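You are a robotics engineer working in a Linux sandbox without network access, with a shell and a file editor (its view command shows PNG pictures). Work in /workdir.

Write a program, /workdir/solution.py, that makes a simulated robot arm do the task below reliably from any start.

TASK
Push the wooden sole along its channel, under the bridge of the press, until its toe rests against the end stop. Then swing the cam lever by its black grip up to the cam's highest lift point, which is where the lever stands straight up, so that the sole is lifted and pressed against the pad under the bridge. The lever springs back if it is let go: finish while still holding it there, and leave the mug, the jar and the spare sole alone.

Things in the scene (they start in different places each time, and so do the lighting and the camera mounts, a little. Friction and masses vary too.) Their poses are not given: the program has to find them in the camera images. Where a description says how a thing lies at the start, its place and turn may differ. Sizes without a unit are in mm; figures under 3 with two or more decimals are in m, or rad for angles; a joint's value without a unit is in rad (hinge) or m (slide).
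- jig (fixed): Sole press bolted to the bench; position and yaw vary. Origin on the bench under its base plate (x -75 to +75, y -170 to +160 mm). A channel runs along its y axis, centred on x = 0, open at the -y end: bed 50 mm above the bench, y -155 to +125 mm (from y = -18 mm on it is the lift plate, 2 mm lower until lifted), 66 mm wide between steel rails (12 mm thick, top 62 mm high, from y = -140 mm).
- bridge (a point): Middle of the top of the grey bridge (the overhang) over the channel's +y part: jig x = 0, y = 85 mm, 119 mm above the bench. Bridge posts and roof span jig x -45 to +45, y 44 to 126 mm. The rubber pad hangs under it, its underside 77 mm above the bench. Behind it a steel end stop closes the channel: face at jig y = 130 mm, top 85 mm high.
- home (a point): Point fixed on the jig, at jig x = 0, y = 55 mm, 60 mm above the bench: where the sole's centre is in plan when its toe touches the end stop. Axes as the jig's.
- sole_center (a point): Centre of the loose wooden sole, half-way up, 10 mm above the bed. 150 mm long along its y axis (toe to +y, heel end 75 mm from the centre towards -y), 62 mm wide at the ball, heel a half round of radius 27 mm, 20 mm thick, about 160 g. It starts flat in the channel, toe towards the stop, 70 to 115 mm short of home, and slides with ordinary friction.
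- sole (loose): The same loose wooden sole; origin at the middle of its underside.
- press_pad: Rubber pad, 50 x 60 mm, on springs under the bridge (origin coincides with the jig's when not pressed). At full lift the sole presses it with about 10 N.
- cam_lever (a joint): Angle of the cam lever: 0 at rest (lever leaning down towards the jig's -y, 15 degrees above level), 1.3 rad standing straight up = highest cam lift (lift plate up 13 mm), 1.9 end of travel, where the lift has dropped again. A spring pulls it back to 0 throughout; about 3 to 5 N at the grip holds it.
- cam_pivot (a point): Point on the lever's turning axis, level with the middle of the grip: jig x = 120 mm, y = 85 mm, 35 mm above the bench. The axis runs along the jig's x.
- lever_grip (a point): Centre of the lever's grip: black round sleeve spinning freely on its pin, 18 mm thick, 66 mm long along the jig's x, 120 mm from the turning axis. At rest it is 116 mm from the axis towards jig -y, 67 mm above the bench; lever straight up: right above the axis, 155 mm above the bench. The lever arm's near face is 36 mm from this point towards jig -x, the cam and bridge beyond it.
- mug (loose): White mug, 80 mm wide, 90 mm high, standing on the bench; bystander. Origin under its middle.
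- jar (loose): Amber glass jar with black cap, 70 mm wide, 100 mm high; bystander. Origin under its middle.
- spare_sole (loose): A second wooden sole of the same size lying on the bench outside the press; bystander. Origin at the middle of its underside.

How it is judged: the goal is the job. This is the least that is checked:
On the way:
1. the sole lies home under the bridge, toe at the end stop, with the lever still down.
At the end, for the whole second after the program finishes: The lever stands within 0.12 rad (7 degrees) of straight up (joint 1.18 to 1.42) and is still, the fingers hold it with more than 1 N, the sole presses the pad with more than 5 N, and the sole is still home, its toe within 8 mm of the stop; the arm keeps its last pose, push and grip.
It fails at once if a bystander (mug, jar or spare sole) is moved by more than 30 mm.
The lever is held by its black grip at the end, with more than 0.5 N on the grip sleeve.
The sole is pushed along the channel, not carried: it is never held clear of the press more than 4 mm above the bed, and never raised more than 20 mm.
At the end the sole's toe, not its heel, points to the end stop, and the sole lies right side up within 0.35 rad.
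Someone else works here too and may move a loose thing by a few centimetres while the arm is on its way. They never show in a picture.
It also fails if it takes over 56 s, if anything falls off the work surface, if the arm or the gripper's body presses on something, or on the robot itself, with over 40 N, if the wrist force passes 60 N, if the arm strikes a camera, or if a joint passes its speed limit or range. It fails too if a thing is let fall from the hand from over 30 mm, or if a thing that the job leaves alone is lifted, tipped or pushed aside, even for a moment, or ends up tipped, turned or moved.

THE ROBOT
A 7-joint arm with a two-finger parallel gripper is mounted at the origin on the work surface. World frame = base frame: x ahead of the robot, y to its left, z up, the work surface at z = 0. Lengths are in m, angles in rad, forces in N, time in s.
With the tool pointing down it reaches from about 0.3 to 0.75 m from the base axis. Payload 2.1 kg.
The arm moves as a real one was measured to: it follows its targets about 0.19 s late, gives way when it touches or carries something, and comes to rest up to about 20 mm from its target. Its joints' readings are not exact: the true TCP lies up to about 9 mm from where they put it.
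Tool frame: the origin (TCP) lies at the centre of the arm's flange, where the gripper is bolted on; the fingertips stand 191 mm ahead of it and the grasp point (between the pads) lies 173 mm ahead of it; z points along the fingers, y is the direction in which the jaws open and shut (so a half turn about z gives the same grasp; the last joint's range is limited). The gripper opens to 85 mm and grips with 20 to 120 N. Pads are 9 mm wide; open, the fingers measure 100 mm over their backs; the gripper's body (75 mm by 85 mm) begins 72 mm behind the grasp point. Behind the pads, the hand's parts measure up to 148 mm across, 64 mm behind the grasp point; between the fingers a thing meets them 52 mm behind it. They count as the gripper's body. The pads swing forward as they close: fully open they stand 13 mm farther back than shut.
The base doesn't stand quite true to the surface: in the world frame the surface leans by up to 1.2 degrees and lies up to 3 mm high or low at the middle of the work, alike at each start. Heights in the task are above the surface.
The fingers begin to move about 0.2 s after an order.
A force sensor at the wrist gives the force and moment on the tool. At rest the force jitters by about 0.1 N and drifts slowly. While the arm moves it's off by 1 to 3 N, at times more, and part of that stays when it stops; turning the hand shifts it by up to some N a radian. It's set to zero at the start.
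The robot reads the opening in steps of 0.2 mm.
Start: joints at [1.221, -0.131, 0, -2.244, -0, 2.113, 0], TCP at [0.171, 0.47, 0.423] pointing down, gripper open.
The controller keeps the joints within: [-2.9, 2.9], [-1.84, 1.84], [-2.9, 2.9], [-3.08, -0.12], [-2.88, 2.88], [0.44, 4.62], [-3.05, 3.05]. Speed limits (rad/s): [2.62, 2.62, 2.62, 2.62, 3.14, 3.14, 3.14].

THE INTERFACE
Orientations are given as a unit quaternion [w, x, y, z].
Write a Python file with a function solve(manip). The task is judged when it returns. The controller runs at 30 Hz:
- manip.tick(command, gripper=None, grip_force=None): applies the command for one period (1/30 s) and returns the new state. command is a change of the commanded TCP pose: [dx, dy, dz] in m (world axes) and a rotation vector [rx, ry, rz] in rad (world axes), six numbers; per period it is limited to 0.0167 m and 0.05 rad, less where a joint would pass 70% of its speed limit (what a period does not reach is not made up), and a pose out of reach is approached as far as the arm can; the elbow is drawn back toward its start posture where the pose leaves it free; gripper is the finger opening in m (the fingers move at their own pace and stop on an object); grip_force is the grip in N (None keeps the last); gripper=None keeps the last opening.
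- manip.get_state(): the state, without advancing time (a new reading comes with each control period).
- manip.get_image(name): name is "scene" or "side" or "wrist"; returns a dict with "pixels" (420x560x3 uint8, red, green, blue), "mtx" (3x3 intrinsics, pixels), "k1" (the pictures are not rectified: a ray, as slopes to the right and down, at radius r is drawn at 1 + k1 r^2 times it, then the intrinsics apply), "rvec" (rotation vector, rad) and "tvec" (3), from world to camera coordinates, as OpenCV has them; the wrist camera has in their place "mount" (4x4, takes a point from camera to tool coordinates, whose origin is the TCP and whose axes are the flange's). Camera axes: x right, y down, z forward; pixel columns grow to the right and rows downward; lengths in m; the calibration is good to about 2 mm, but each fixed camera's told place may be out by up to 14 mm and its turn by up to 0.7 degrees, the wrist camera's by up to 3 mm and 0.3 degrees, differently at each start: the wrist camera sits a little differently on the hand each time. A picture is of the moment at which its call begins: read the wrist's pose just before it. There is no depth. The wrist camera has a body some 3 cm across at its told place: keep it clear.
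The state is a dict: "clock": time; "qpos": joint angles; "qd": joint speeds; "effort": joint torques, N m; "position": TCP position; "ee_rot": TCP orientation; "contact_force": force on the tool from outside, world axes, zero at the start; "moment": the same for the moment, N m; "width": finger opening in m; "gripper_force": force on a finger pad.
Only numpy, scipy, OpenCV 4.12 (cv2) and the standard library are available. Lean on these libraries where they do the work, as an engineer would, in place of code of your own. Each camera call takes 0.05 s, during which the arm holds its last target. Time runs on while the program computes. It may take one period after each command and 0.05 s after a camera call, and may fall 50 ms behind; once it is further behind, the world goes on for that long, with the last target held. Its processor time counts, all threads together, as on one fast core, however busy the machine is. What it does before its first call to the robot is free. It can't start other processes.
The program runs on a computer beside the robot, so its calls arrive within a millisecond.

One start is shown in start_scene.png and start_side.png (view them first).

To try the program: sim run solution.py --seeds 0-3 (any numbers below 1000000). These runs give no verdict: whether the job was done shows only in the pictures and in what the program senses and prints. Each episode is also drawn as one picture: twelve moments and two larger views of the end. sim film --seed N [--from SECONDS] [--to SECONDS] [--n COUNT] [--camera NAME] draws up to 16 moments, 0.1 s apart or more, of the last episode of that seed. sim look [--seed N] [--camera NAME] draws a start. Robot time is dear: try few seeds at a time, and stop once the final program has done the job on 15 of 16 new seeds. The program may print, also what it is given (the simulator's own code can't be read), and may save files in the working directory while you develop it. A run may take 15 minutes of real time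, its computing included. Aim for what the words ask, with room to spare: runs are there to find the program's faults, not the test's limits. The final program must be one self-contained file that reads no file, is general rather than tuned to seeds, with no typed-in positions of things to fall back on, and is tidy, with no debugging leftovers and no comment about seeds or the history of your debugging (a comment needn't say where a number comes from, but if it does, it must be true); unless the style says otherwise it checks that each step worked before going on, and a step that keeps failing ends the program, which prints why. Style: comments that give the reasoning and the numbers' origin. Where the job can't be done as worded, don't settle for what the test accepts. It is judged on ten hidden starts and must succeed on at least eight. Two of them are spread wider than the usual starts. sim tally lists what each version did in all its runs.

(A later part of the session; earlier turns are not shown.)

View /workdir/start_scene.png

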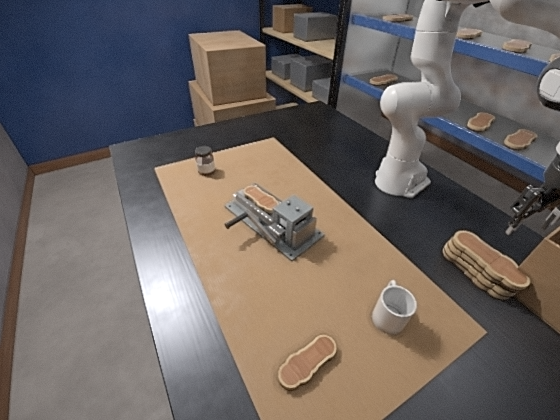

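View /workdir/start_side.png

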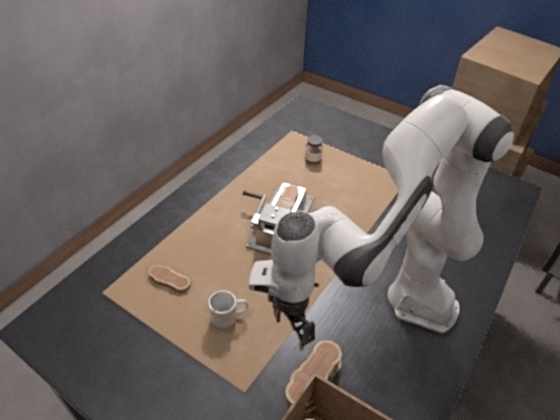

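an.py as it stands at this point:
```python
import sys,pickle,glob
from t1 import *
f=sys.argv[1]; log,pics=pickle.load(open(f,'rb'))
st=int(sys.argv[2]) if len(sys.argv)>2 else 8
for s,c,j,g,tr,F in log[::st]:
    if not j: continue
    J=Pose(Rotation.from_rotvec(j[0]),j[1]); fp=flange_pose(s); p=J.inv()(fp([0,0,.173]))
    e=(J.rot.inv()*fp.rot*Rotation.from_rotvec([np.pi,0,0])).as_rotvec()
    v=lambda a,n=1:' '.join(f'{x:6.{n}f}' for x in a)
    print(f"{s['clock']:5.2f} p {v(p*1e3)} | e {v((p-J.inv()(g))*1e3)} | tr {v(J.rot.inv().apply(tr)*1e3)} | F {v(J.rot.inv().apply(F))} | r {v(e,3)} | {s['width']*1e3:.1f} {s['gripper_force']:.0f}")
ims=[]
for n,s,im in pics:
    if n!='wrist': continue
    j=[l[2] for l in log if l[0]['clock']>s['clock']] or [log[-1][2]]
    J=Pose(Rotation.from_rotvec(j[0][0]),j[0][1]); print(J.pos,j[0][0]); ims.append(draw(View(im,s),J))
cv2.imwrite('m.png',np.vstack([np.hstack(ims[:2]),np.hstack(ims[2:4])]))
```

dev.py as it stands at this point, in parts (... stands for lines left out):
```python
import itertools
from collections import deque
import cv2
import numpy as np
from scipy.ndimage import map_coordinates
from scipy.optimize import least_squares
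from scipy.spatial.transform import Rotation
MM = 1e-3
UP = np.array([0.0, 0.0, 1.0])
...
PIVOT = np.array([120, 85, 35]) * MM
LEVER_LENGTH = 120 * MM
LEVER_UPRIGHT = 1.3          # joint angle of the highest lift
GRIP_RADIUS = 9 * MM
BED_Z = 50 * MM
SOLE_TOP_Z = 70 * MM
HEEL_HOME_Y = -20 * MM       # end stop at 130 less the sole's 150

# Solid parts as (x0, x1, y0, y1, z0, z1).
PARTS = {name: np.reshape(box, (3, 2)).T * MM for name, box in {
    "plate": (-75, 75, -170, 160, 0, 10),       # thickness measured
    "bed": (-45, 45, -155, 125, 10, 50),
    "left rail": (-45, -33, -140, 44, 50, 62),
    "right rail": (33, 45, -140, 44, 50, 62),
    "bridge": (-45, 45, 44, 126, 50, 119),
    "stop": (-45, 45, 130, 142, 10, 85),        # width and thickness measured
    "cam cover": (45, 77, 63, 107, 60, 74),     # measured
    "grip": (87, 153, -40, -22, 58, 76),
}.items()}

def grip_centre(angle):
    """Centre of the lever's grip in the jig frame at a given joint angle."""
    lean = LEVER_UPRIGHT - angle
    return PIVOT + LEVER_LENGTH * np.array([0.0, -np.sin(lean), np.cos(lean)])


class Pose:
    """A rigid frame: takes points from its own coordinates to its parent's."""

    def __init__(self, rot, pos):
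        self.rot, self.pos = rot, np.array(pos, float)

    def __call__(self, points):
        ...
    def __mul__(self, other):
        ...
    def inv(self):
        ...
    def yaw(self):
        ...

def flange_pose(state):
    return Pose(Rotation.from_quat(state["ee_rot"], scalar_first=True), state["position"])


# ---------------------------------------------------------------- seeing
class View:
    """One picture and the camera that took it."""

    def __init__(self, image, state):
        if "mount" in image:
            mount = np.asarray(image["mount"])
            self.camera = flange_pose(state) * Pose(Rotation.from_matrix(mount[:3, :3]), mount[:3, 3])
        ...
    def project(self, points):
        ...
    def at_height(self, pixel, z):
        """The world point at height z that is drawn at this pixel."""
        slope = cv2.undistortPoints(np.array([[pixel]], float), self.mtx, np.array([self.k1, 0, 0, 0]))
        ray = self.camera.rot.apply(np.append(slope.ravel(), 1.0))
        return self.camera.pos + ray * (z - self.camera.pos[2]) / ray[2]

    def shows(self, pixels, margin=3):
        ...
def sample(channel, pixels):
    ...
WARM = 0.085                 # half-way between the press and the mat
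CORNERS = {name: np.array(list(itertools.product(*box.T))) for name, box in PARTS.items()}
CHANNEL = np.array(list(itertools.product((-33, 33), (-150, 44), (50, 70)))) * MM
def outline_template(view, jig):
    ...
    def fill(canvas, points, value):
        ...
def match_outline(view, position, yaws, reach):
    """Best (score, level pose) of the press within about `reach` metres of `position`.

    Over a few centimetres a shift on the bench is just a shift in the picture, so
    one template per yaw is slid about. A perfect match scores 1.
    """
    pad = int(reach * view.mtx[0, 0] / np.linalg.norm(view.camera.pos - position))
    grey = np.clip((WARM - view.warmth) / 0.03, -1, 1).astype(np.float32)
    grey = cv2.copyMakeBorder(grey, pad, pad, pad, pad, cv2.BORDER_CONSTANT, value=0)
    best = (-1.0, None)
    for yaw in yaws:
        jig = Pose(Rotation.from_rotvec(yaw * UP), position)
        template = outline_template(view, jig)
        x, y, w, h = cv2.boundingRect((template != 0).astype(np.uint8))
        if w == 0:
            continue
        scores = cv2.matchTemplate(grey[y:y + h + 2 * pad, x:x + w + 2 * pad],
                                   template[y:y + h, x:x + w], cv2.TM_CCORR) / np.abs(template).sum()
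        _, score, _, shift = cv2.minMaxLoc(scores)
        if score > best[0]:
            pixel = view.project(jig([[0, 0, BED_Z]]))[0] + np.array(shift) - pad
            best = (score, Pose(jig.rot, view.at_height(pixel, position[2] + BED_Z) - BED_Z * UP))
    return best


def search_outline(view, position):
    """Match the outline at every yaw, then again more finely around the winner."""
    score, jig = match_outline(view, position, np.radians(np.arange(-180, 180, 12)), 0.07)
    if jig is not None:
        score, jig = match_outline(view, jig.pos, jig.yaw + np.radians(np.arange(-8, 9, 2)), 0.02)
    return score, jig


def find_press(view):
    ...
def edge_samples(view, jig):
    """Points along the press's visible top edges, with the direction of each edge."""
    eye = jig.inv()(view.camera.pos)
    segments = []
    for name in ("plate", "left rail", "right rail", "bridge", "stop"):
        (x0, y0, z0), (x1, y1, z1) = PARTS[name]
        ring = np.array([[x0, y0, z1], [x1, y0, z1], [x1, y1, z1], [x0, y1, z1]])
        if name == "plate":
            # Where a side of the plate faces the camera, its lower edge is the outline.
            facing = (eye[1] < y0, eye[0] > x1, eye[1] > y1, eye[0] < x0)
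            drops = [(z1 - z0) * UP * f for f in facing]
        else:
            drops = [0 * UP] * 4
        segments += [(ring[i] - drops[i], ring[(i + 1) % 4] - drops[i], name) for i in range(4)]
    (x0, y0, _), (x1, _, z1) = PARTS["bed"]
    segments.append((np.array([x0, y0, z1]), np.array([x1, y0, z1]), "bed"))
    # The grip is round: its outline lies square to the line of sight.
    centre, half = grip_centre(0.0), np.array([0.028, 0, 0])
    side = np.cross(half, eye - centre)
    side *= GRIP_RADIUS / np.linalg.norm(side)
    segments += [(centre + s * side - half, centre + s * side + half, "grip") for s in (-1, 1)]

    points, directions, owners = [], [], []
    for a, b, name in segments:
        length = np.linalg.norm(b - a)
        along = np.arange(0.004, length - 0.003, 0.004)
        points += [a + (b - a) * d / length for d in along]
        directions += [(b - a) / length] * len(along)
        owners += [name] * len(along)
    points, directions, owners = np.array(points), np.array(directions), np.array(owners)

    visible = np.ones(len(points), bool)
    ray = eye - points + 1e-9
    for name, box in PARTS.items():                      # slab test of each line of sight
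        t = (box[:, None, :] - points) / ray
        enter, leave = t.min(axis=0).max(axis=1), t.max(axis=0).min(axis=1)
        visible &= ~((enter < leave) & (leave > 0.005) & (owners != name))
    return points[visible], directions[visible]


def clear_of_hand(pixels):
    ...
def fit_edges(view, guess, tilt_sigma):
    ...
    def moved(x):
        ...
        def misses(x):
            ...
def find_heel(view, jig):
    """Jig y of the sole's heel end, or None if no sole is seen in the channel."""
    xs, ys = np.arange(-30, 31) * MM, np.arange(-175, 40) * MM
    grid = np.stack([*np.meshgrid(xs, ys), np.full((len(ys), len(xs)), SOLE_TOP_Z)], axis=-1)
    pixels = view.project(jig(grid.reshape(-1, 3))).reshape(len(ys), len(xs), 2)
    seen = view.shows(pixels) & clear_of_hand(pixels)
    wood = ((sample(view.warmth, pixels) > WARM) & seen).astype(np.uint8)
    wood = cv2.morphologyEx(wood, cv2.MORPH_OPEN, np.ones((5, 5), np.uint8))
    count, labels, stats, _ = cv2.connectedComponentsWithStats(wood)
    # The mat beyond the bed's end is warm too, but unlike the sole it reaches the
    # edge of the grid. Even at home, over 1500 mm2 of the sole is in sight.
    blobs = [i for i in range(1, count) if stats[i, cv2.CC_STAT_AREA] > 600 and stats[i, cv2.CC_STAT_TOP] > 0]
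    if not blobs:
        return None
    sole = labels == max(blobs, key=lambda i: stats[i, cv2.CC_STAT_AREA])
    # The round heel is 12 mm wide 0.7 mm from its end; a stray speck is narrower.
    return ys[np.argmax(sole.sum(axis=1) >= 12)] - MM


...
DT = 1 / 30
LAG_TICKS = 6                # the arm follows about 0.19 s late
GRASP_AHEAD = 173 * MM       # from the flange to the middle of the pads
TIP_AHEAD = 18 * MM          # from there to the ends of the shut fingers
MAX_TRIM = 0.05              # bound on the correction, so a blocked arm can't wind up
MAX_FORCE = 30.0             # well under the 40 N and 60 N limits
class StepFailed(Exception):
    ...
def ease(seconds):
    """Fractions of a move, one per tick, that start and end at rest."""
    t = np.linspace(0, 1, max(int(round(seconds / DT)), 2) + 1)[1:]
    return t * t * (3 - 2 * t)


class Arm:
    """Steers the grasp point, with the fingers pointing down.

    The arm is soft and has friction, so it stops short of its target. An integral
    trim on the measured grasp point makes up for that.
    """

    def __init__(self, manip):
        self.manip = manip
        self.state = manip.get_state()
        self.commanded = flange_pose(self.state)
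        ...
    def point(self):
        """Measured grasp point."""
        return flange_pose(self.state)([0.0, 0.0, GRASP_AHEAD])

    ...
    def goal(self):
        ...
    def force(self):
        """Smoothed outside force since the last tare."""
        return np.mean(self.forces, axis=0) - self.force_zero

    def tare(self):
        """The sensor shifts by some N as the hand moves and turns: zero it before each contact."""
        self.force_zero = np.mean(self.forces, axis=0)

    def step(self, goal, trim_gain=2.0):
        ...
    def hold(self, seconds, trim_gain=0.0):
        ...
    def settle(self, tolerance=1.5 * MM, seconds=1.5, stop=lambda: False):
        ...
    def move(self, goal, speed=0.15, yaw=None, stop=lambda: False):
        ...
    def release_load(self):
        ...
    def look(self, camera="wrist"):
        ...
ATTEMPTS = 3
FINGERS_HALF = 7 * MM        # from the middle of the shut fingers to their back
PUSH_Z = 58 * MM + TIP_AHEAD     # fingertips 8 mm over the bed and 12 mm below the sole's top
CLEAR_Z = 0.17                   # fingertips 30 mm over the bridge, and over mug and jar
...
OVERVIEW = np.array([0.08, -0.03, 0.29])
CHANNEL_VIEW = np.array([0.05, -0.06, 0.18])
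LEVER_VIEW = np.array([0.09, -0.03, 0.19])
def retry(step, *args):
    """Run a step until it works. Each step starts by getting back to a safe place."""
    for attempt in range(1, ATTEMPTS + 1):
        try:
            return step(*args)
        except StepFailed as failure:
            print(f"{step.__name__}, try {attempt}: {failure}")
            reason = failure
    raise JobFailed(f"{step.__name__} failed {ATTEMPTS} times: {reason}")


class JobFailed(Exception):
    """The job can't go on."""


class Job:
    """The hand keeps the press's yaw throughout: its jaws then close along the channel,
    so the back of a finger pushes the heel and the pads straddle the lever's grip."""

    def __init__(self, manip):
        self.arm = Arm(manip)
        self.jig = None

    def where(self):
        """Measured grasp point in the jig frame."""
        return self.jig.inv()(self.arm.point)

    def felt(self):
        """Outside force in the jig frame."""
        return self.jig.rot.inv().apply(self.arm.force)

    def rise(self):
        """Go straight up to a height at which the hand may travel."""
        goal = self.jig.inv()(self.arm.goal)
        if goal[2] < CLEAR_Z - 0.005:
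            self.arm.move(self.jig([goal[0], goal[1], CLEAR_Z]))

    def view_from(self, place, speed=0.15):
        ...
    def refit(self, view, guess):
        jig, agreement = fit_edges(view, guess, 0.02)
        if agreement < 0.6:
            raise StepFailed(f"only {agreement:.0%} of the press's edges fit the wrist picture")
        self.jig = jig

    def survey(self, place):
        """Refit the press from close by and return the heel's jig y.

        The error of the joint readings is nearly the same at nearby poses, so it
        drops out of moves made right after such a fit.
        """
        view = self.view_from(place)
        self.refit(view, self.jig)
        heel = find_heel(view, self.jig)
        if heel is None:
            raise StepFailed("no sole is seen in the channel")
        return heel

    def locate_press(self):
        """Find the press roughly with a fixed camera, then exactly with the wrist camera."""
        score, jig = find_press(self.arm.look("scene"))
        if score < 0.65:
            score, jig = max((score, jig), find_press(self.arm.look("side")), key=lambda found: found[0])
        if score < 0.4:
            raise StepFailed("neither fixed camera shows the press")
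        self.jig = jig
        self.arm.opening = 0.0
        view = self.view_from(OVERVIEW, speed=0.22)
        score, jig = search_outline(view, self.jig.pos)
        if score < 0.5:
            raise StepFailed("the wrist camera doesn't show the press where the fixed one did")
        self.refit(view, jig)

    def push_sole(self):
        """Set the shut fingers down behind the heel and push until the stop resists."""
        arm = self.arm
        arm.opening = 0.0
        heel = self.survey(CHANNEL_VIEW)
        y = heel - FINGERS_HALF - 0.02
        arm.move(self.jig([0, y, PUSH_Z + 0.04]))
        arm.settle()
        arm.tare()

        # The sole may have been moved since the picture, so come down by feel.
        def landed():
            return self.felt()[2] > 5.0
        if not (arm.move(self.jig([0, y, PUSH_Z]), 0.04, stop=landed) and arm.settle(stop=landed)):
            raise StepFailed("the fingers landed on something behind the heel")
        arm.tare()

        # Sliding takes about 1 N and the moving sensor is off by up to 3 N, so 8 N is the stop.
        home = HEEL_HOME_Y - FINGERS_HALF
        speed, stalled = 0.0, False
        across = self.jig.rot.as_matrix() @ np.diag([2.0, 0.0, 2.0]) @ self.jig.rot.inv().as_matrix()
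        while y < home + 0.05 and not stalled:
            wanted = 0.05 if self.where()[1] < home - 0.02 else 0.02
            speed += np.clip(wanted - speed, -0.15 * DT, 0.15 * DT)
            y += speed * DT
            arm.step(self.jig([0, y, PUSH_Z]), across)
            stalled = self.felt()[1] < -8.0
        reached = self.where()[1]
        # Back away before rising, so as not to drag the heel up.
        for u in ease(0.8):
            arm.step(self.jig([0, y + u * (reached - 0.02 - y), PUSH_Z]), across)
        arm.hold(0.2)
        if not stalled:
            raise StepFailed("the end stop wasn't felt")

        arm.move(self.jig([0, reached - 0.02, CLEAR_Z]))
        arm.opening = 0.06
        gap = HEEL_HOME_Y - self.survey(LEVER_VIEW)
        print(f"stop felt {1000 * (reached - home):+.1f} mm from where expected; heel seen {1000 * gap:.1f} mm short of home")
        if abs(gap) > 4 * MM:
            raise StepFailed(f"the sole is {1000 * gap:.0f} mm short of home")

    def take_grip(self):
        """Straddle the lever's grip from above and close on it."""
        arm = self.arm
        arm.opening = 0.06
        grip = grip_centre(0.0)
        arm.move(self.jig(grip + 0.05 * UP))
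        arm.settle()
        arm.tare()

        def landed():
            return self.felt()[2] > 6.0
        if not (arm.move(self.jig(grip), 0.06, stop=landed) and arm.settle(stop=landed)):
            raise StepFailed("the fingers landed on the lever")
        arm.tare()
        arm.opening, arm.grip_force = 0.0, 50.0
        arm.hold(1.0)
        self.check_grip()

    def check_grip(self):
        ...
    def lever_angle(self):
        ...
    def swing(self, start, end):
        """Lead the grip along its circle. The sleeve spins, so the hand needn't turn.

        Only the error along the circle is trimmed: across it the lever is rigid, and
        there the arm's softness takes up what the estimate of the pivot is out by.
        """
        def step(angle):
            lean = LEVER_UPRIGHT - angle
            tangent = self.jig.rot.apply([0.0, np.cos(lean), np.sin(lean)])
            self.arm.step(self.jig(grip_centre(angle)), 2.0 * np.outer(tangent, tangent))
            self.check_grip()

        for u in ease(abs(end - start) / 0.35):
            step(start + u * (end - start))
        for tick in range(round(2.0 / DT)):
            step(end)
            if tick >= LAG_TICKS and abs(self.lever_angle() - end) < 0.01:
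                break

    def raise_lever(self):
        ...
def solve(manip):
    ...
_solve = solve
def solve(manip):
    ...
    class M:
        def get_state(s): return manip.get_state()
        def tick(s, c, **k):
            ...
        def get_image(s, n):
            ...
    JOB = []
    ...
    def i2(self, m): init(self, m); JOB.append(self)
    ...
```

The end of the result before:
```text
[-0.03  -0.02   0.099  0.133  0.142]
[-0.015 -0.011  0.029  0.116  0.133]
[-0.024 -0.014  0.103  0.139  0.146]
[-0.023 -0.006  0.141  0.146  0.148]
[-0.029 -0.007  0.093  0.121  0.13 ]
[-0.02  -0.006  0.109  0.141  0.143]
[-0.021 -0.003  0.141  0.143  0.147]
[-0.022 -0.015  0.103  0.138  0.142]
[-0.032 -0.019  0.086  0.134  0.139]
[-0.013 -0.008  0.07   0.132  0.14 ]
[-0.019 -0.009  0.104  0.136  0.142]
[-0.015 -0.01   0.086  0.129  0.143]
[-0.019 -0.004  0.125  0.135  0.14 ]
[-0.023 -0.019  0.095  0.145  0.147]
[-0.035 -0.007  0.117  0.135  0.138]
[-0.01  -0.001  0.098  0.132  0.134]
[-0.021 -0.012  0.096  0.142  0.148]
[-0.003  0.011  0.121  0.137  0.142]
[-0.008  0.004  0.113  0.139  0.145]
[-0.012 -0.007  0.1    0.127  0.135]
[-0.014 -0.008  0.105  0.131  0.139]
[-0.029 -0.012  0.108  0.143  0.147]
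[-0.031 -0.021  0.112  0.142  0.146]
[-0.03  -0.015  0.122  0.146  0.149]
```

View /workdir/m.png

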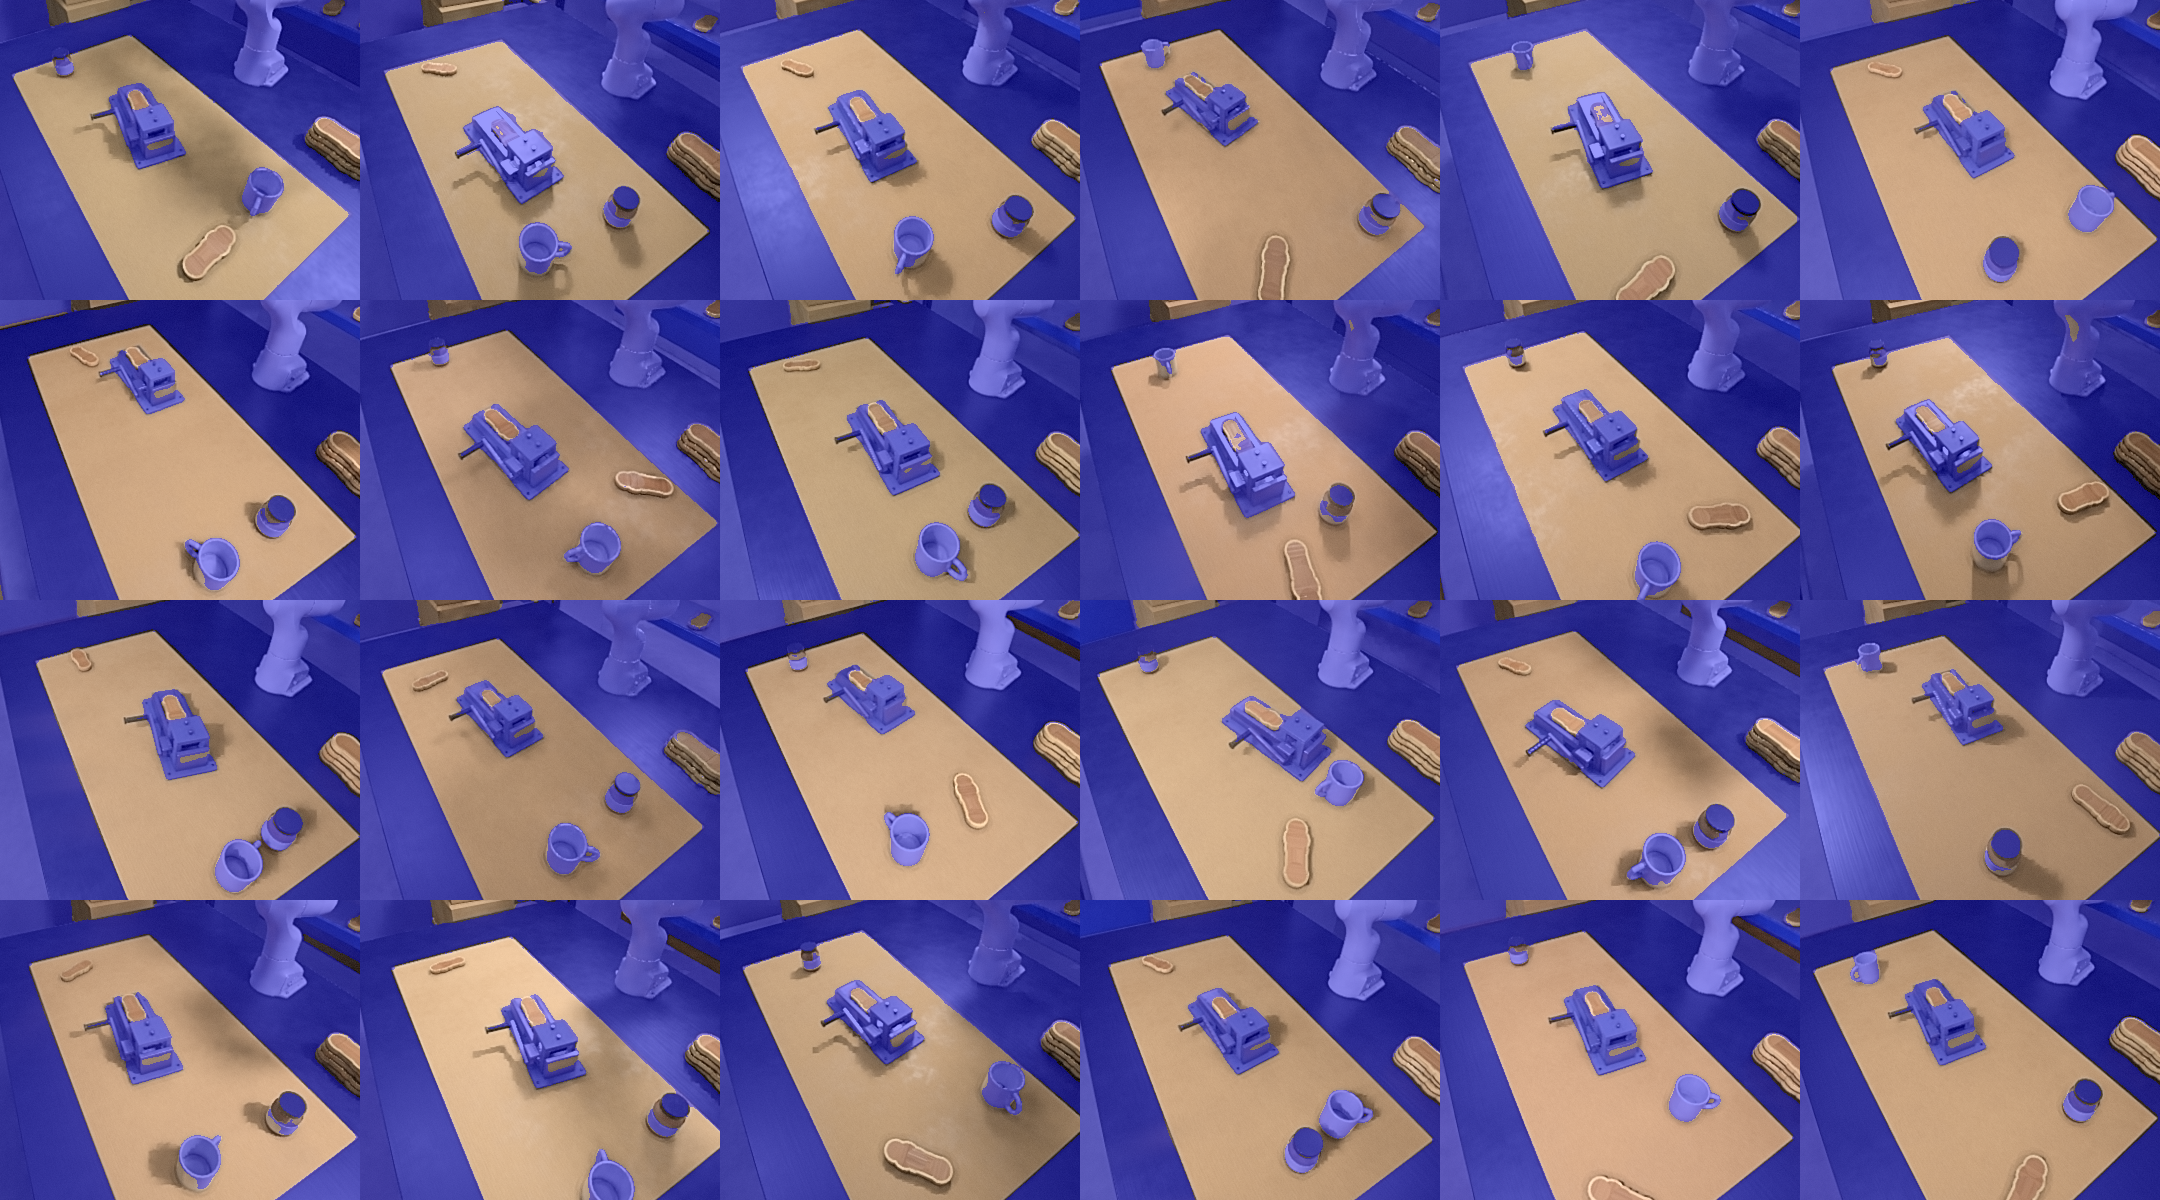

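```bash
cd /workdir; cat > solution.py <<'E'
"""Push the sole home in the press, then swing the cam lever upright and hold it.

1. A fixed camera finds the press roughly, by its grey outline on the tan mat.
2. The wrist camera fits the press's edges, again before each contact, and finds the heel.
3. The shut fingers push the heel until the end stop is felt; a picture confirms it.
4. The fingers take the lever's grip and lead it along its circle; a last picture
   checks the lever's angle and the sole's place.
"""
import itertools
from collections import deque

import cv2
import numpy as np
from scipy.ndimage import map_coordinates
from scipy.optimize import least_squares
from scipy.spatial.transform import Rotation

MM = 1e-3
UP = np.array([0.0, 0.0, 1.0])


class StepFailed(Exception):
    """A step went wrong and may be tried again; the message says how."""


class JobFailed(Exception):
    """The job can't go on; the message says why."""


class Pose:
    """A rigid frame: takes points from its own coordinates to its parent's."""

    def __init__(self, rot, pos):
        self.rot, self.pos = rot, np.array(pos, float)

    def __call__(self, points):
        return self.rot.apply(points) + self.pos

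    def __mul__(self, other):
        return Pose(self.rot * other.rot, self(other.pos))

    def inv(self):
        return Pose(self.rot.inv(), -self.rot.inv().apply(self.pos))

    @property
    def yaw(self):
        x_axis = self.rot.apply([1.0, 0.0, 0.0])
        return np.arctan2(x_axis[1], x_axis[0])


def flange_pose(state):
    return Pose(Rotation.from_quat(state["ee_rot"], scalar_first=True), state["position"])


# ------------------------------------------------------------------ the press
# All in the jig frame. Figures are from the task text, or measured in wrist pictures where marked.
PIVOT = np.array([120, 85, 35]) * MM
LEVER_LENGTH = 120 * MM
LEVER_UPRIGHT = 1.3             # joint angle of the highest lift
GRIP_RADIUS = 9 * MM
BED_Z = 50 * MM
SOLE_TOP_Z = 70 * MM
SOLE_TOP_PRESSED_Z = 81 * MM    # lift plate at 48, lifted by 13, and the sole's 20
HEEL_RADIUS = 27 * MM
HEEL_HOME_Y = -20 * MM          # end stop at 130 less the sole's 150
EDGE_INSET = 0.5 * MM           # edges show this far inside the nominal solids (measured)

# Solid parts, written as (x0, x1, y0, y1, z0, z1) and kept as their low and high corners.
PARTS = {name: np.reshape(box, (3, 2)).T * MM for name, box in {
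    "plate": (-75, 75, -170, 160, 0, 10),       # thickness measured
    "bed": (-45, 45, -155, 125, 10, 50),
    "left rail": (-45, -33, -140, 44, 50, 62),
    "right rail": (33, 45, -140, 44, 50, 62),
    "bridge": (-45, 45, 44, 126, 50, 119),
    "stop": (-45, 45, 130, 142, 10, 85),        # width and thickness measured
    "cam tab": (45, 77, 63, 107, 60, 74),       # roughly measured
    "grip": (87, 153, -40, -22, 58, 76),        # lever at rest
}.items()}
CORNERS = {name: np.array(list(itertools.product(*box.T))) for name, box in PARTS.items()}
OPEN_CHANNEL = np.array(list(itertools.product((-33, 33), (-150, 44), (50, 70)))) * MM


def grip_centre(angle):
    """Centre of the lever's grip at a given joint angle."""
    lean = LEVER_UPRIGHT - angle
    return PIVOT + LEVER_LENGTH * np.array([0.0, -np.sin(lean), np.cos(lean)])


# ------------------------------------------------------------------ seeing
WARM = 0.065                    # half-way between the warmth of the press and that of the mat
HAND_ROW = 255                  # the fingers and their links fill the wrist picture below this row


class View:
    """One picture and the camera that took it."""

    def __init__(self, image, state):
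        if "mount" in image:
            mount = np.asarray(image["mount"])
            self.camera = flange_pose(state) * Pose(Rotation.from_matrix(mount[:3, :3]), mount[:3, 3])
        else:
            self.camera = Pose(Rotation.from_rotvec(np.ravel(image["rvec"])), np.ravel(image["tvec"])).inv()
        self.from_world = self.camera.inv()
        self.mtx, self.k1 = np.asarray(image["mtx"], float), image["k1"]
        rgb = cv2.GaussianBlur(image["pixels"].astype(np.float32), (0, 0), 0.8)
        self.light = rgb.sum(axis=2) + 15.0     # the offset keeps noise down in black pixels
        self.redness = rgb[..., 0] - rgb[..., 2]
        # As a share of the light, redness hardly changes in shadow. Measured over many
        # lightings, it is about 0.14 on the mat and about -0.01 on the press.
        self.warmth = self.redness / self.light

    def project(self, points):
        p = self.from_world(points)
        slope = p[:, :2] / np.maximum(p[:, 2:], 1e-3)
        # The distortion term is capped so that rays far outside the picture don't fold back in.
        r2 = np.minimum((slope ** 2).sum(axis=1, keepdims=True), 1.5)
        return slope * (1 + self.k1 * r2) * np.diag(self.mtx)[:2] + self.mtx[:2, 2]

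    def at_height(self, pixel, z):
        """The world point at height z that is drawn at this pixel."""
        slope = cv2.undistortPoints(np.array([[pixel]], float), self.mtx, np.array([self.k1, 0, 0, 0]))
        ray = self.camera.rot.apply(np.append(slope.ravel(), 1.0))
        return self.camera.pos + ray * (z - self.camera.pos[2]) / ray[2]

    def in_pixels(self, length, position):
        """How many pixels a length at this position spans."""
        return int(length * self.mtx[0, 0] / np.linalg.norm(self.camera.pos - position))

    def clear_of_hand(self, pixels, margin):
        """Which pixels of a wrist picture lie inside it and above the fingers."""
        return ((pixels >= margin) & (pixels < [self.light.shape[1] - 1 - margin, HAND_ROW])).all(axis=-1)


def sample(channel, pixels):
    return map_coordinates(channel, [pixels[..., 1], pixels[..., 0]], order=1, mode="nearest")


def outline_template(view, jig):
    """Expected picture of the press: +1 on it, -1 in a band around it, 0 where the sole may lie."""
    def fill(canvas, points, value):
        hull = cv2.convexHull(np.round(view.project(jig(points)) * 8).astype(np.int32))
        cv2.fillConvexPoly(canvas, hull, value, shift=3)

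    body = np.zeros(view.warmth.shape, np.uint8)
    for corners in CORNERS.values():
        fill(body, corners, 1)
    size = 2 * view.in_pixels(0.025, jig.pos) + 1
    template = 2.0 * body.astype(np.float32) - cv2.dilate(body, np.ones((size, size), np.uint8))
    fill(template, OPEN_CHANNEL, 0)
    fill(template, CORNERS["bridge"], 1)
    return template


def match_outline(view, position, yaws, reach):
    """Best (score, level pose) of the press within about `reach` metres of `position`.

    Over a few centimetres a shift on the bench is just a shift in the picture, so
    one template per yaw is slid about. A perfect match scores 1.
    """
    pad = view.in_pixels(reach, position)
    grey = np.clip((WARM - view.warmth) / 0.03, -1, 1).astype(np.float32)
    grey = cv2.copyMakeBorder(grey, pad, pad, pad, pad, cv2.BORDER_CONSTANT, value=0)
    best = (-1.0, None)
    for yaw in yaws:
        jig = Pose(Rotation.from_rotvec(yaw * UP), position)
        template = outline_template(view, jig)
        x, y, w, h = cv2.boundingRect((template != 0).astype(np.uint8))
        if w == 0:
            continue
        scores = cv2.matchTemplate(grey[y:y + h + 2 * pad, x:x + w + 2 * pad],
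                                   template[y:y + h, x:x + w], cv2.TM_CCORR) / np.abs(template).sum()
        _, score, _, shift = cv2.minMaxLoc(scores)
        if score > best[0]:
            pixel = view.project(jig([BED_Z * UP]))[0] + np.array(shift) - pad
            best = (score, Pose(jig.rot, view.at_height(pixel, position[2] + BED_Z) - BED_Z * UP))
    return best


def search_outline(view, position):
    """Match the outline at every yaw, then again more finely around the winner."""
    score, jig = match_outline(view, position, np.radians(np.arange(-180, 180, 12)), 0.10)
    if jig is not None:
        score, jig = match_outline(view, jig.pos, jig.yaw + np.radians(np.arange(-10, 11, 2)), 0.02)
    return score, jig


def find_press(view):
    """Rough (score, pose) from a fixed camera: tries the largest grey patches on the mat."""
    best = (-1.0, None)
    warm = cv2.morphologyEx((view.warmth > WARM).astype(np.uint8), cv2.MORPH_OPEN, np.ones((5, 5), np.uint8))
    outlines, _ = cv2.findContours(warm, cv2.RETR_EXTERNAL, cv2.CHAIN_APPROX_SIMPLE)
    if not outlines:
        return best
    mat = cv2.fillConvexPoly(np.zeros_like(warm), cv2.convexHull(max(outlines, key=cv2.contourArea)), 1)
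    patches = cv2.morphologyEx(mat & (1 - warm), cv2.MORPH_OPEN, np.ones((7, 7), np.uint8))
    _, _, stats, centres = cv2.connectedComponentsWithStats(patches)
    for i in 1 + np.argsort(-stats[1:, cv2.CC_STAT_AREA])[:5]:
        position = view.at_height(centres[i], BED_Z) - BED_Z * UP
        if 0.2 < np.hypot(*position[:2]) < 0.9:         # anything else is out of the arm's reach
            best = max(best, search_outline(view, position), key=lambda found: found[0])
    return best


def edge_samples(eye, lever_down):
    """Points every 4 mm along the edges that show from `eye`, and each edge's direction there."""
    segments = []
    inset = np.array([[1, 1, 0], [-1, -1, 0]]) * EDGE_INSET
    for name in ("plate", "bed", "left rail", "right rail", "bridge", "stop"):
        (x0, y0, z0), (x1, y1, z1) = PARTS[name] + inset
        ring = np.array([[x0, y0, z1], [x1, y0, z1], [x1, y1, z1], [x0, y1, z1]])
        faces_eye = (eye[1] < y0, eye[0] > x1, eye[1] > y1, eye[0] < x0)
        for i in range(1 if name == "bed" else 4):      # of the bed, only the open end shows
            # Where a side of the plate faces the camera, its lower edge is the one against the mat.
            drop = (z1 - z0) * UP * (name == "plate" and faces_eye[i])
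            segments.append((ring[i] - drop, ring[(i + 1) % 4] - drop, name))
    if lever_down:
        # The grip is round: its outline lies square to the line of sight.
        centre, half = grip_centre(0.0), np.array([0.028, 0, 0])
        side = np.cross(half, eye - centre)
        side *= (GRIP_RADIUS - EDGE_INSET) / np.linalg.norm(side)
        segments += [(centre + s * side - half, centre + s * side + half, "grip") for s in (-1, 1)]

    points, directions, owners = [], [], []
    for a, b, name in segments:
        length = np.linalg.norm(b - a)
        along = np.arange(4 * MM, length - 3 * MM, 4 * MM)
        points += [a + (b - a) * d / length for d in along]
        directions += [(b - a) / length] * len(along)
        owners += [name] * len(along)
    points, directions, owners = np.array(points), np.array(directions), np.array(owners)

    visible = np.ones(len(points), bool)
    ray = eye - points + 1e-9
    for name, box in PARTS.items():                     # slab test of each line of sight
        t = (box[:, None, :] - points) / ray
        enter, leave = t.min(axis=0).max(axis=1), t.max(axis=0).min(axis=1)
        visible &= ~((enter < leave) & (leave > 0.005) & (owners != name))
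    return points[visible], directions[visible]


def fit_edges(view, guess, lever_down=True):
    """Refine the press's pose, tilt included, on its edges in a wrist picture.

    Returns the pose and the share of edge points found within 1.5 pixels of the model.
    """
    def moved(x):
        return guess * Pose(Rotation.from_rotvec(x[3:]), x[:3])

    sigma = np.array([0.02, 0.02, 0.01, 0.02, 0.02, 0.1])       # how far the guess may be out
    x = np.zeros(6)
    for span in (14, 9, 5, 3, 3):                               # search width in pixels
        jig = moved(x)
        points, directions = edge_samples(jig.inv()(view.camera.pos), lever_down)
        pixels = view.project(jig(points))
        tangent = view.project(jig(points + MM * directions)) - pixels
        normal = tangent[:, ::-1] * [1, -1] / np.linalg.norm(tangent, axis=1, keepdims=True)
        keep = view.clear_of_hand(pixels, span + 1)
        if keep.sum() < 50:
            return guess, 0.0
        points, pixels, normal = points[keep], pixels[keep], normal[keep]

        steps = np.arange(-span, span + 0.01, 0.25)
        line = pixels[:, None] + steps[:, None] * normal[:, None]
        across = 0.75 * normal[:, None]
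        light, red = (sample(c, line + across) - sample(c, line - across) for c in (view.light, view.redness))
        # Changes of colour count for more than changes of light, which shadows also make.
        strength = np.hypot(light, 5 * red) / sample(view.light, line).mean(axis=1, keepdims=True)
        peak = (strength * np.exp(-0.5 * (steps / span) ** 2)).argmax(axis=1)
        rows = np.arange(len(peak))
        found = (strength[rows, peak] > 0.04) & (peak > 0) & (peak < len(steps) - 1)
        target = line[rows, peak]

        def misses(x):
            return ((view.project(moved(x)(points)) - target) * normal).sum(axis=1)[found]

        # Neighbouring points err alike, so the guess gets extra weight against them.
        x = least_squares(lambda x: np.append(misses(x), 3 * x / sigma), x, x_scale=sigma,
                          loss="cauchy", f_scale=span / 4, max_nfev=8).x
    return moved(x), (np.abs(misses(x)) < 1.5).sum() / len(points)


def find_heel(view, jig, top_z=SOLE_TOP_Z):
    """Jig y of the sole's heel end, or None if no heel is seen in the channel.

    The picture is redrawn as a 1 mm plan of the sole's top. The heel is the arc
    with wood just inside it and steel just outside; part of the arc is enough.
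    """
    xs, ys = np.arange(-40, 41) * MM, np.arange(-175, 44) * MM
    grid = np.stack(np.broadcast_arrays(xs, ys[:, None], top_z), axis=-1)
    pixels = view.project(jig(grid.reshape(-1, 3))).reshape(len(ys), len(xs), 2)
    seen = view.clear_of_hand(pixels, 1).astype(np.float32)
    # Capping the warmth hides the edge between the sole's pale rim and its darker middle.
    wood = np.clip(sample(view.warmth, pixels) / 0.11, 0, 1) * seen

    dy, dx = np.mgrid[-32:33, -32:33] * MM
    radius = np.hypot(dx, dy)
    rear = dy < -0.3 * radius
    means, shares = [], []
    for low in (HEEL_RADIUS - 4 * MM, HEEL_RADIUS):
        band = (rear & (radius >= low) & (radius < low + 4 * MM)).astype(np.float32)
        total, share = (cv2.filter2D(a, -1, band / band.sum(), borderType=cv2.BORDER_CONSTANT) for a in (wood, seen))
        means.append(total / np.maximum(share, 1e-3))
        shares.append(share)
    # The rails leave the heel 6 mm of play to each side.
    contrast = (means[0] - means[1]) * (np.minimum(*shares) > 0.25) * (np.abs(xs) < 8.5 * MM)
    _, best, _, (_, row) = cv2.minMaxLoc(contrast)
    return ys[row] - HEEL_RADIUS if best > 0.4 else None


# ------------------------------------------------------------------ moving
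DT = 1 / 30
LAG_TICKS = 6                   # the arm follows about 0.19 s late
TRIM_GAIN = 2.0                 # 1/s; with that lag, a much higher gain would ring
MAX_TRIM = 0.04                 # twice the arm's 20 mm rest error; keeps a blocked arm from winding up
MAX_FORCE = 30.0                # well under the limits of 40 N and 60 N
GRASP_AHEAD = 173 * MM          # from the flange to the middle of the pads
TIP_AHEAD = 18 * MM             # from there to the ends of the shut fingers


def ease(seconds):
    """Fractions of a move, one per tick, that start and end at rest."""
    t = np.linspace(0, 1, max(round(seconds / DT), 2) + 1)[1:]
    return t * t * (3 - 2 * t)


def never():
    return False


class Arm:
    """Steers the grasp point, with the fingers pointing down.

    The arm is soft and has friction, so it stops short of its target. An integral
    trim on the measured grasp point makes up for that.
    """

    def __init__(self, manip):
        self.manip = manip
        self.state = manip.get_state()
        self.commanded = flange_pose(self.state)
        self.yaw = self.commanded.yaw
        self.goals = deque([self.point] * LAG_TICKS, maxlen=LAG_TICKS)
        self.forces = deque([np.array(self.state["contact_force"])], maxlen=4)
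        self.force_zero = np.zeros(3)
        self.trim = np.zeros(3)
        self.opening = self.grip_force = None

    @property
    def point(self):
        """Measured grasp point."""
        return flange_pose(self.state)([0.0, 0.0, GRASP_AHEAD])

    @property
    def goal(self):
        return self.goals[-1]

    @property
    def force(self):
        """Smoothed outside force since the last tare."""
        return np.mean(self.forces, axis=0) - self.force_zero

    def tare(self):
        """The sensor shifts by some N as the hand moves and turns: zero it before each contact."""
        self.force_zero = np.mean(self.forces, axis=0)

    def step(self, goal, trim_gain=TRIM_GAIN):
        """One period towards `goal`. The gain may be a matrix, to trim along some axes only."""
        self.trim += np.dot(trim_gain, self.goals[0] - self.point) * DT
        self.trim *= MAX_TRIM / max(np.linalg.norm(self.trim), MAX_TRIM)
        self.goals.append(np.array(goal))
        rot = Rotation.from_rotvec(self.yaw * UP) * Rotation.from_rotvec([np.pi, 0, 0])
        self.command(Pose(rot, goal + self.trim + GRASP_AHEAD * UP))
        overload = np.linalg.norm(self.force)
        if overload > MAX_FORCE:
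            # Take the target back to where the arm is, so that it isn't left leaning on something.
            start, here = self.commanded, flange_pose(self.state).pos
            for u in ease(0.3):
                self.command(Pose(start.rot, start.pos + u * (here - start.pos)))
            raise JobFailed(f"unexpected force of {overload:.0f} N at the wrist")

    def command(self, target):
        change = np.append(target.pos - self.commanded.pos, (target.rot * self.commanded.rot.inv()).as_rotvec())
        self.commanded = target
        self.state = self.manip.tick(change, gripper=self.opening, grip_force=self.grip_force)
        self.forces.append(np.array(self.state["contact_force"]))

    def hold(self, seconds):
        """Keep the target as it is, so that the arm comes to rest."""
        for _ in range(round(seconds / DT)):
            self.step(self.goal, 0.0)

    def settle(self, tolerance, stop=never):
        """Trim until the grasp point is at its goal, for 1.5 s at most. False if `stop` came first."""
        for tick in range(round(1.5 / DT)):
            self.step(self.goal)
            if stop():
                return False
            if tick >= LAG_TICKS + 3 and np.linalg.norm(self.goal - self.point) < tolerance:
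                break
        return True

    def move(self, goal, speed=0.13, yaw=None, stop=never):
        """Straight move at a mean `speed`. False if `stop` cut it short."""
        start, start_yaw = self.goal, self.yaw
        turn = 0.0 if yaw is None else yaw - start_yaw
        # A mean turn rate of 0.7 rad/s peaks at 1.05, under the controller's 1.5.
        for u in ease(max(np.linalg.norm(goal - start) / speed, abs(turn) / 0.7, 0.4)):
            self.yaw = start_yaw + u * turn
            # On the move the error is mostly lag, which at full gain would become overshoot.
            self.step(start + u * (goal - start), TRIM_GAIN / 3)
            if stop():
                return False
        return True

    def look(self, camera="wrist"):
        self.state = self.manip.get_state()
        return View(self.manip.get_image(camera), self.state)


# ------------------------------------------------------------------ the job
ATTEMPTS = 3
MIN_AGREEMENT = 0.55            # a good fit puts about 90% of the edge points on edges
FINGERS_HALF = 6 * MM           # from the middle of the shut fingers to their back (measured)
LEVER_OPENING = 0.06            # 21 mm of room on each side of the grip
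# Heights and places of the grasp point in the jig frame.
PUSH_Z = 59 * MM + TIP_AHEAD    # fingertips 9 mm over the bed and 11 mm below the sole's top
CLEAR_Z = 0.17                  # fingertips 33 mm over the bridge, and over mug and jar
# From these the wrist camera, 66 mm to the hand's side, has the press above the fingers.
OVERVIEW = np.array([0.08, -0.03, 0.29])
CHANNEL_VIEW = np.array([0.05, -0.04, 0.19])
LEVER_VIEW = np.array([0.07, -0.03, 0.19])


class Job:
    """The hand keeps the press's yaw throughout: its jaws then close along the channel,
    so the back of a finger pushes the heel and the pads straddle the lever's grip."""

    def __init__(self, manip):
        self.arm = Arm(manip)
        self.jig = None

    def where(self):
        """Measured grasp point in the jig frame."""
        return self.jig.inv()(self.arm.point)

    def felt(self):
        """Outside force in the jig frame."""
        return self.jig.rot.inv().apply(self.arm.force)

    def rise(self):
        """Go straight up to a height at which the hand may travel."""
        x, y, z = self.jig.inv()(self.arm.goal)
        if z < CLEAR_Z - 5 * MM:
            self.arm.move(self.jig([x, y, CLEAR_Z]))

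    def descend(self, place, tolerance):
        """Line up 40 mm above `place`, then come down by feel. False if something is in the way."""
        arm = self.arm
        arm.move(self.jig(place + 0.04 * UP))
        arm.settle(2 * tolerance)
        arm.tare()

        def landed():
            return self.felt()[2] > 5.0         # the moving sensor is off by up to 3 N

        return arm.move(self.jig(place), 0.04, stop=landed) and arm.settle(tolerance, stop=landed)

    def view_from(self, place, speed=0.13):
        """A wrist picture taken at rest."""
        self.rise()
        self.arm.move(self.jig(place), speed, yaw=self.jig.yaw)
        self.arm.hold(0.5)
        return self.arm.look()

    def refit(self, view, guess):
        jig, agreement = fit_edges(view, guess)
        if agreement < MIN_AGREEMENT:
            raise StepFailed(f"only {agreement:.0%} of the press's edges fit the wrist picture")
        self.jig = jig

    def survey(self, place):
        """Refit the press from close by and return the heel's jig y.

        The error of the joint readings is nearly the same at nearby poses, so it
        drops out of moves made right after such a fit.
        """
        view = self.view_from(place)
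        self.refit(view, self.jig)
        heel = find_heel(view, self.jig)
        if heel is None:
            raise StepFailed("no sole is seen in the channel")
        return heel

    def locate_press(self):
        """Find the press roughly with a fixed camera, then exactly with the wrist camera."""
        # A clear view scores about 0.8. The arm often hides the press from the side camera.
        score, jig = find_press(self.arm.look("scene"))
        if score < 0.6:
            score, jig = max((score, jig), find_press(self.arm.look("side")), key=lambda found: found[0])
        if score < 0.4:
            raise StepFailed("neither fixed camera shows the press")
        self.jig = jig
        self.arm.opening = 0.0
        view = self.view_from(OVERVIEW, speed=0.22)
        score, jig = search_outline(view, self.jig.pos)
        if score < 0.4:
            raise StepFailed("the wrist camera doesn't show the press where the fixed one did")
        self.refit(view, jig)

    def push_sole(self):
        """Set the shut fingers down behind the heel and push until the end stop resists."""
        arm = self.arm
        self.rise()
        arm.opening = 0.0
        # The sole may yet be moved after this picture, hence the room behind the heel.
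        y = self.survey(CHANNEL_VIEW) - FINGERS_HALF - 0.025
        if not self.descend(np.array([0, y, PUSH_Z]), 2.5 * MM):
            raise StepFailed("the fingers landed on something behind the heel")
        arm.tare()

        # Trim only across the channel: along it the arm's softness limits the force.
        along = self.jig.rot.apply([0.0, 1.0, 0.0])
        across = TRIM_GAIN * (np.eye(3) - np.outer(along, along))
        home = HEEL_HOME_Y - FINGERS_HALF
        speed, stalled = 0.0, False
        # The arm gives about 2.5 mm per N (measured), so the goal has to pass home by some way.
        while y < home + 0.05 and not stalled:
            wanted = 0.05 if self.where()[1] < home - 0.02 else 0.025
            speed += np.clip(wanted - speed, -0.15 * DT, 0.15 * DT)
            y += speed * DT
            arm.step(self.jig([0, y, PUSH_Z]), across)
            # Sliding takes about 1 N and the moving sensor is off by up to 3 N: 7 N is a stop.
            stalled = self.felt()[1] < -7.0
        reached = self.where()[1]
        # Back away before rising, so as not to drag the heel up.
        for u in ease(0.8):
            arm.step(self.jig([0, y + u * (reached - 0.02 - y), PUSH_Z]), across)
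        arm.hold(0.2)
        if not stalled:
            raise StepFailed("the end stop wasn't felt")

        gap = HEEL_HOME_Y - self.survey(LEVER_VIEW)
        if abs(gap) > 4.5 * MM:                 # about half of what the task allows
            raise StepFailed(f"the sole is {gap / MM:.0f} mm short of home")
        print(f"Sole home: stop felt {(reached - home) / MM:+.1f} mm and heel seen {-gap / MM:+.0f} mm from nominal.")

    def holds_grip(self):
        """The opening reads about 15 mm on the 18 mm sleeve, and 0 on nothing."""
        return 11 * MM < self.arm.state["width"] < 22 * MM and self.arm.state["gripper_force"] > 5.0

    def take_grip(self):
        """Straddle the lever's grip from above and close on it."""
        arm = self.arm
        arm.opening = LEVER_OPENING
        if not self.descend(grip_centre(0.0), 3 * MM):
            raise StepFailed("the fingers landed on the lever")
        # Early in the swing only friction carries the 3 to 5 N; 50 N of grip leaves plenty to spare.
        arm.opening, arm.grip_force = 0.0, 50.0
        arm.hold(0.9)
        if not self.holds_grip():
            raise StepFailed(f"the fingers closed to {arm.state['width'] / MM:.0f} mm, not on the grip")

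    def lever_angle(self):
        """Joint angle of the lever while its grip is held."""
        _, y, z = self.where() - PIVOT
        return LEVER_UPRIGHT + np.arctan2(y, z)

    def swing(self, start, end):
        """Lead the grip along its circle. The sleeve spins, so the hand needn't turn.

        Only the error along the circle is trimmed: across it the lever is rigid, and
        there the arm's softness takes up what the estimate of the pivot is out by.
        """
        def step(angle):
            lean = LEVER_UPRIGHT - angle
            tangent = self.jig.rot.apply([0.0, np.cos(lean), np.sin(lean)])
            self.arm.step(self.jig(grip_centre(angle)), TRIM_GAIN * np.outer(tangent, tangent))
            if not self.holds_grip():
                raise StepFailed("the grip slipped out of the fingers")

        for u in ease(abs(end - start) / 0.4):
            step(start + u * (end - start))
        for tick in range(round(2.0 / DT)):
            step(end)
            if tick >= LAG_TICKS and abs(self.lever_angle() - end) < 0.01:
                break

    def raise_lever(self):
        """Swing the lever upright, and check it and the sole against the press in a fresh picture."""
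        self.take_grip()
        self.swing(0.0, LEVER_UPRIGHT)
        for _ in range(ATTEMPTS):
            self.arm.hold(0.6)
            view = self.arm.look()
            jig, agreement = fit_edges(view, self.jig, lever_down=False)
            # Little of the press shows from here. The joint readings can't be out by
            # 12 mm, so a fit that moves the grip further than that is wrong.
            upright = grip_centre(LEVER_UPRIGHT)
            if agreement >= MIN_AGREEMENT and np.linalg.norm(jig(upright) - self.jig(upright)) < 12 * MM:
                self.jig = jig
            else:
                print("The last picture is unclear: the lever's angle comes from the joints alone.")
            if abs(self.lever_angle() - LEVER_UPRIGHT) < 0.04:      # a third of what the task allows
                break
            self.swing(LEVER_UPRIGHT, LEVER_UPRIGHT)
        else:
            raise StepFailed(f"the lever stays at {self.lever_angle():.2f} rad")

        # The heel is at the picture's edge here, so not finding it is no sign that it has moved.
        heel = find_heel(view, self.jig, SOLE_TOP_PRESSED_Z)
        if heel is not None and heel < HEEL_HOME_Y - 8 * MM:
            raise StepFailed(f"the sole has moved {(HEEL_HOME_Y - heel) / MM:.0f} mm from home")
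        if not self.holds_grip():
            raise StepFailed("the grip slipped out of the fingers")
        seen = "out of sight" if heel is None else f"{(heel - HEEL_HOME_Y) / MM:+.0f} mm from home"
        print(f"Holding the lever at {self.lever_angle():.2f} rad; the heel is {seen}.")

    def let_go(self):
        """Lead the lever back down if it is held, so that it doesn't snap back, and open the hand."""
        if self.holds_grip() and self.lever_angle() > 0.1:
            self.swing(self.lever_angle(), 0.0)
        self.arm.opening = LEVER_OPENING
        self.arm.hold(0.6)

    def press_sole(self):
        """Raise the lever. If that fails, get ready for another try, with the sole home."""
        try:
            self.raise_lever()
        except StepFailed:
            self.let_go()
            if self.survey(LEVER_VIEW) < HEEL_HOME_Y - 4.5 * MM:
                retry(self.push_sole)
            raise


def retry(step):
    """Run a step until it works, or end the job."""
    for attempt in range(1, ATTEMPTS + 1):
        try:
            return step()
        except StepFailed as failure:
            print(f"{step.__name__}, try {attempt}: {failure}")
    raise JobFailed(f"{step.__name__} failed {ATTEMPTS} times")


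def solve(manip):
    job = Job(manip)
    try:
        for step in (job.locate_press, job.push_sole, job.press_sole):
            retry(step)
    except JobFailed as failure:
        print(f"Stopped: {failure}.")
E
cat > an.py <<'E'
import sys,pickle
from solution import *
np.set_printoptions(precision=4,suppress=True)
def draw(v,px,jig,down,heel,z,k=1.0):
    im=px[:330,:,::-1].copy()
    for p in v.project(jig(edge_samples(jig.inv()(v.camera.pos),down)[0])): cv2.circle(im,tuple(np.round(p).astype(int)),0,(0,255,0),-1)
    if heel is not None:
        a,b=v.project(jig([[-.02,heel,z],[.02,heel,z]])).round().astype(int); cv2.line(im,tuple(a),tuple(b),(0,0,255))
    return im
rows=[]
for f in sys.argv[1:]:
    log,pics=pickle.load(open(f,'rb')); print(f)
    sc,j=find_press(View(pics[0][2],pics[0][1])); print(' scene',round(sc,2),j.pos,round(j.yaw,3))
    W=[(View(im,s),im['pixels'],s) for n,s,im in pics[:-3] if n=='wrist']; ims=[]
    sc,j=search_outline(W[0][0],j.pos); print(' wrist',round(sc,2))
    for v,px,s in W:
        down=not .011<s['width']<.022; j,q=fit_edges(v,j,down); z=.07 if down else .081; h=find_heel(v,j,z)
        print(f'  q {q:.2f}',j.pos,j.rot.as_rotvec(),h and round(h*1e3), (j.inv()(flange_pose(s)([0,0,.173]))*1e3).round(1)); ims.append(draw(v,px,j,down,h,z))
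    P=[];F=[]
    for s,c,jj,g,tr,Fo in log:
        if jj: J=Pose(Rotation.from_rotvec(jj[0]),jj[1]); P.append(J.inv()(flange_pose(s)([0,0,.173]))*1e3); F.append(J.rot.inv().apply(Fo))
    P=np.array(P);F=np.array(F); m=(P[:,2]<84)&(abs(P[:,0])<30)
    print('  push x',P[m,0].min().round(1),P[m,0].max().round(1),'tip z min',(P[m,2].min()-18).round(1),'Fz max',F[m,2].max().round(1),' endF',F[-1].round(1),'w',log[-1][0]['width'],'qd',abs(log[-1][0]['qd']).max().round(4))
    rows.append(np.hstack(ims[:2]+ims[-2:]))
cv2.imwrite('m.png',np.vstack(rows))
E
python3 an.py d/r21890081.pkl && mkdir -p old && mv d/r* old/ && cat solution.py dev_tail.py > dev.py && sim run dev.py --seeds 101,106,115,109
```

```text
d/r21890081.pkl
 scene 0.73 [ 0.5295 -0.076   0.    ] -0.244
 wrist 0.82
  q 0.95 [ 0.547  -0.0793  0.0076] [-0.0278 -0.0183 -0.2239] -95 [ 74.3 -40.7 278.1]
  q 0.97 [ 0.5468 -0.0762  0.0068] [-0.0305 -0.017  -0.2206] -95 [ 49.  -62.1 169.4]
  q 0.95 [ 0.548  -0.0779  0.0068] [-0.0332 -0.0202 -0.2232] -21 [ 92.2 -27.3 185.7]
  q 0.99 [ 0.5511 -0.0777  0.0083] [-0.0304 -0.0292 -0.2206] -20 [122.4  85.7 156.2]
  push x -1.7 4.9 tip z min 54.2 Fz max 0.4  endF [ 0.8 -2.7 -5.1] w 0.0151 qd 0.0008
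seed 101: ran (23.43 s, 0.47 s of it while the program computed)
  peaks (forces smoothed over 0.04 s; joint_speed as a share of its limit): {'wrist_N': 8.12, 'joint_speed': 0.26}
  printed:
    Sole home: stop felt +2.5 mm and heel seen -1 mm from nominal.
    Holding the lever at 1.30 rad; the heel is +1 mm from home.
    d/r21917192.pkl
seed 106: ran (26.36 s, 0.49 s of it while the program computed)
  peaks (forces smoothed over 0.04 s; joint_speed as a share of its limit): {'wrist_N': 8.56, 'joint_speed': 0.24}
  printed:
    Sole home: stop felt +0.9 mm and heel seen -2 mm from nominal.
    Holding the lever at 1.31 rad; the heel is +0 mm from home.
    d/r21917115.pkl
seed 115: ran (23.7 s, 0.4 s of it while the program computed)
  peaks (forces smoothed over 0.04 s; joint_speed as a share of its limit): {'wrist_N': 9.42, 'joint_speed': 0.23}
  printed:
    Sole home: stop felt +2.5 mm and heel seen -1 mm from nominal.
    Holding the lever at 1.29 rad; the heel is +2 mm from home.
    d/r21917089.pkl
seed 109: ran (23.92 s, 0.49 s of it while the program computed)
  peaks (forces smoothed over 0.04 s; joint_speed as a share of its limit): {'wrist_N': 8.34, 'joint_speed': 0.26}
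  printed:
    Sole home: stop felt -0.7 mm and heel seen -1 mm from nominal.
    Holding the lever at 1.30 rad; the heel is +1 mm from home.
    d/r21916975.pkl
seed 101 drawn, picture: /workdir/pics/film_8_101.png
seed 106 drawn, picture: /workdir/pics/film_8_106.png
seed 109 drawn, picture: /workdir/pics/film_8_109.png
seed 115 drawn, picture: /workdir/pics/film_8_115.png
4 run
```

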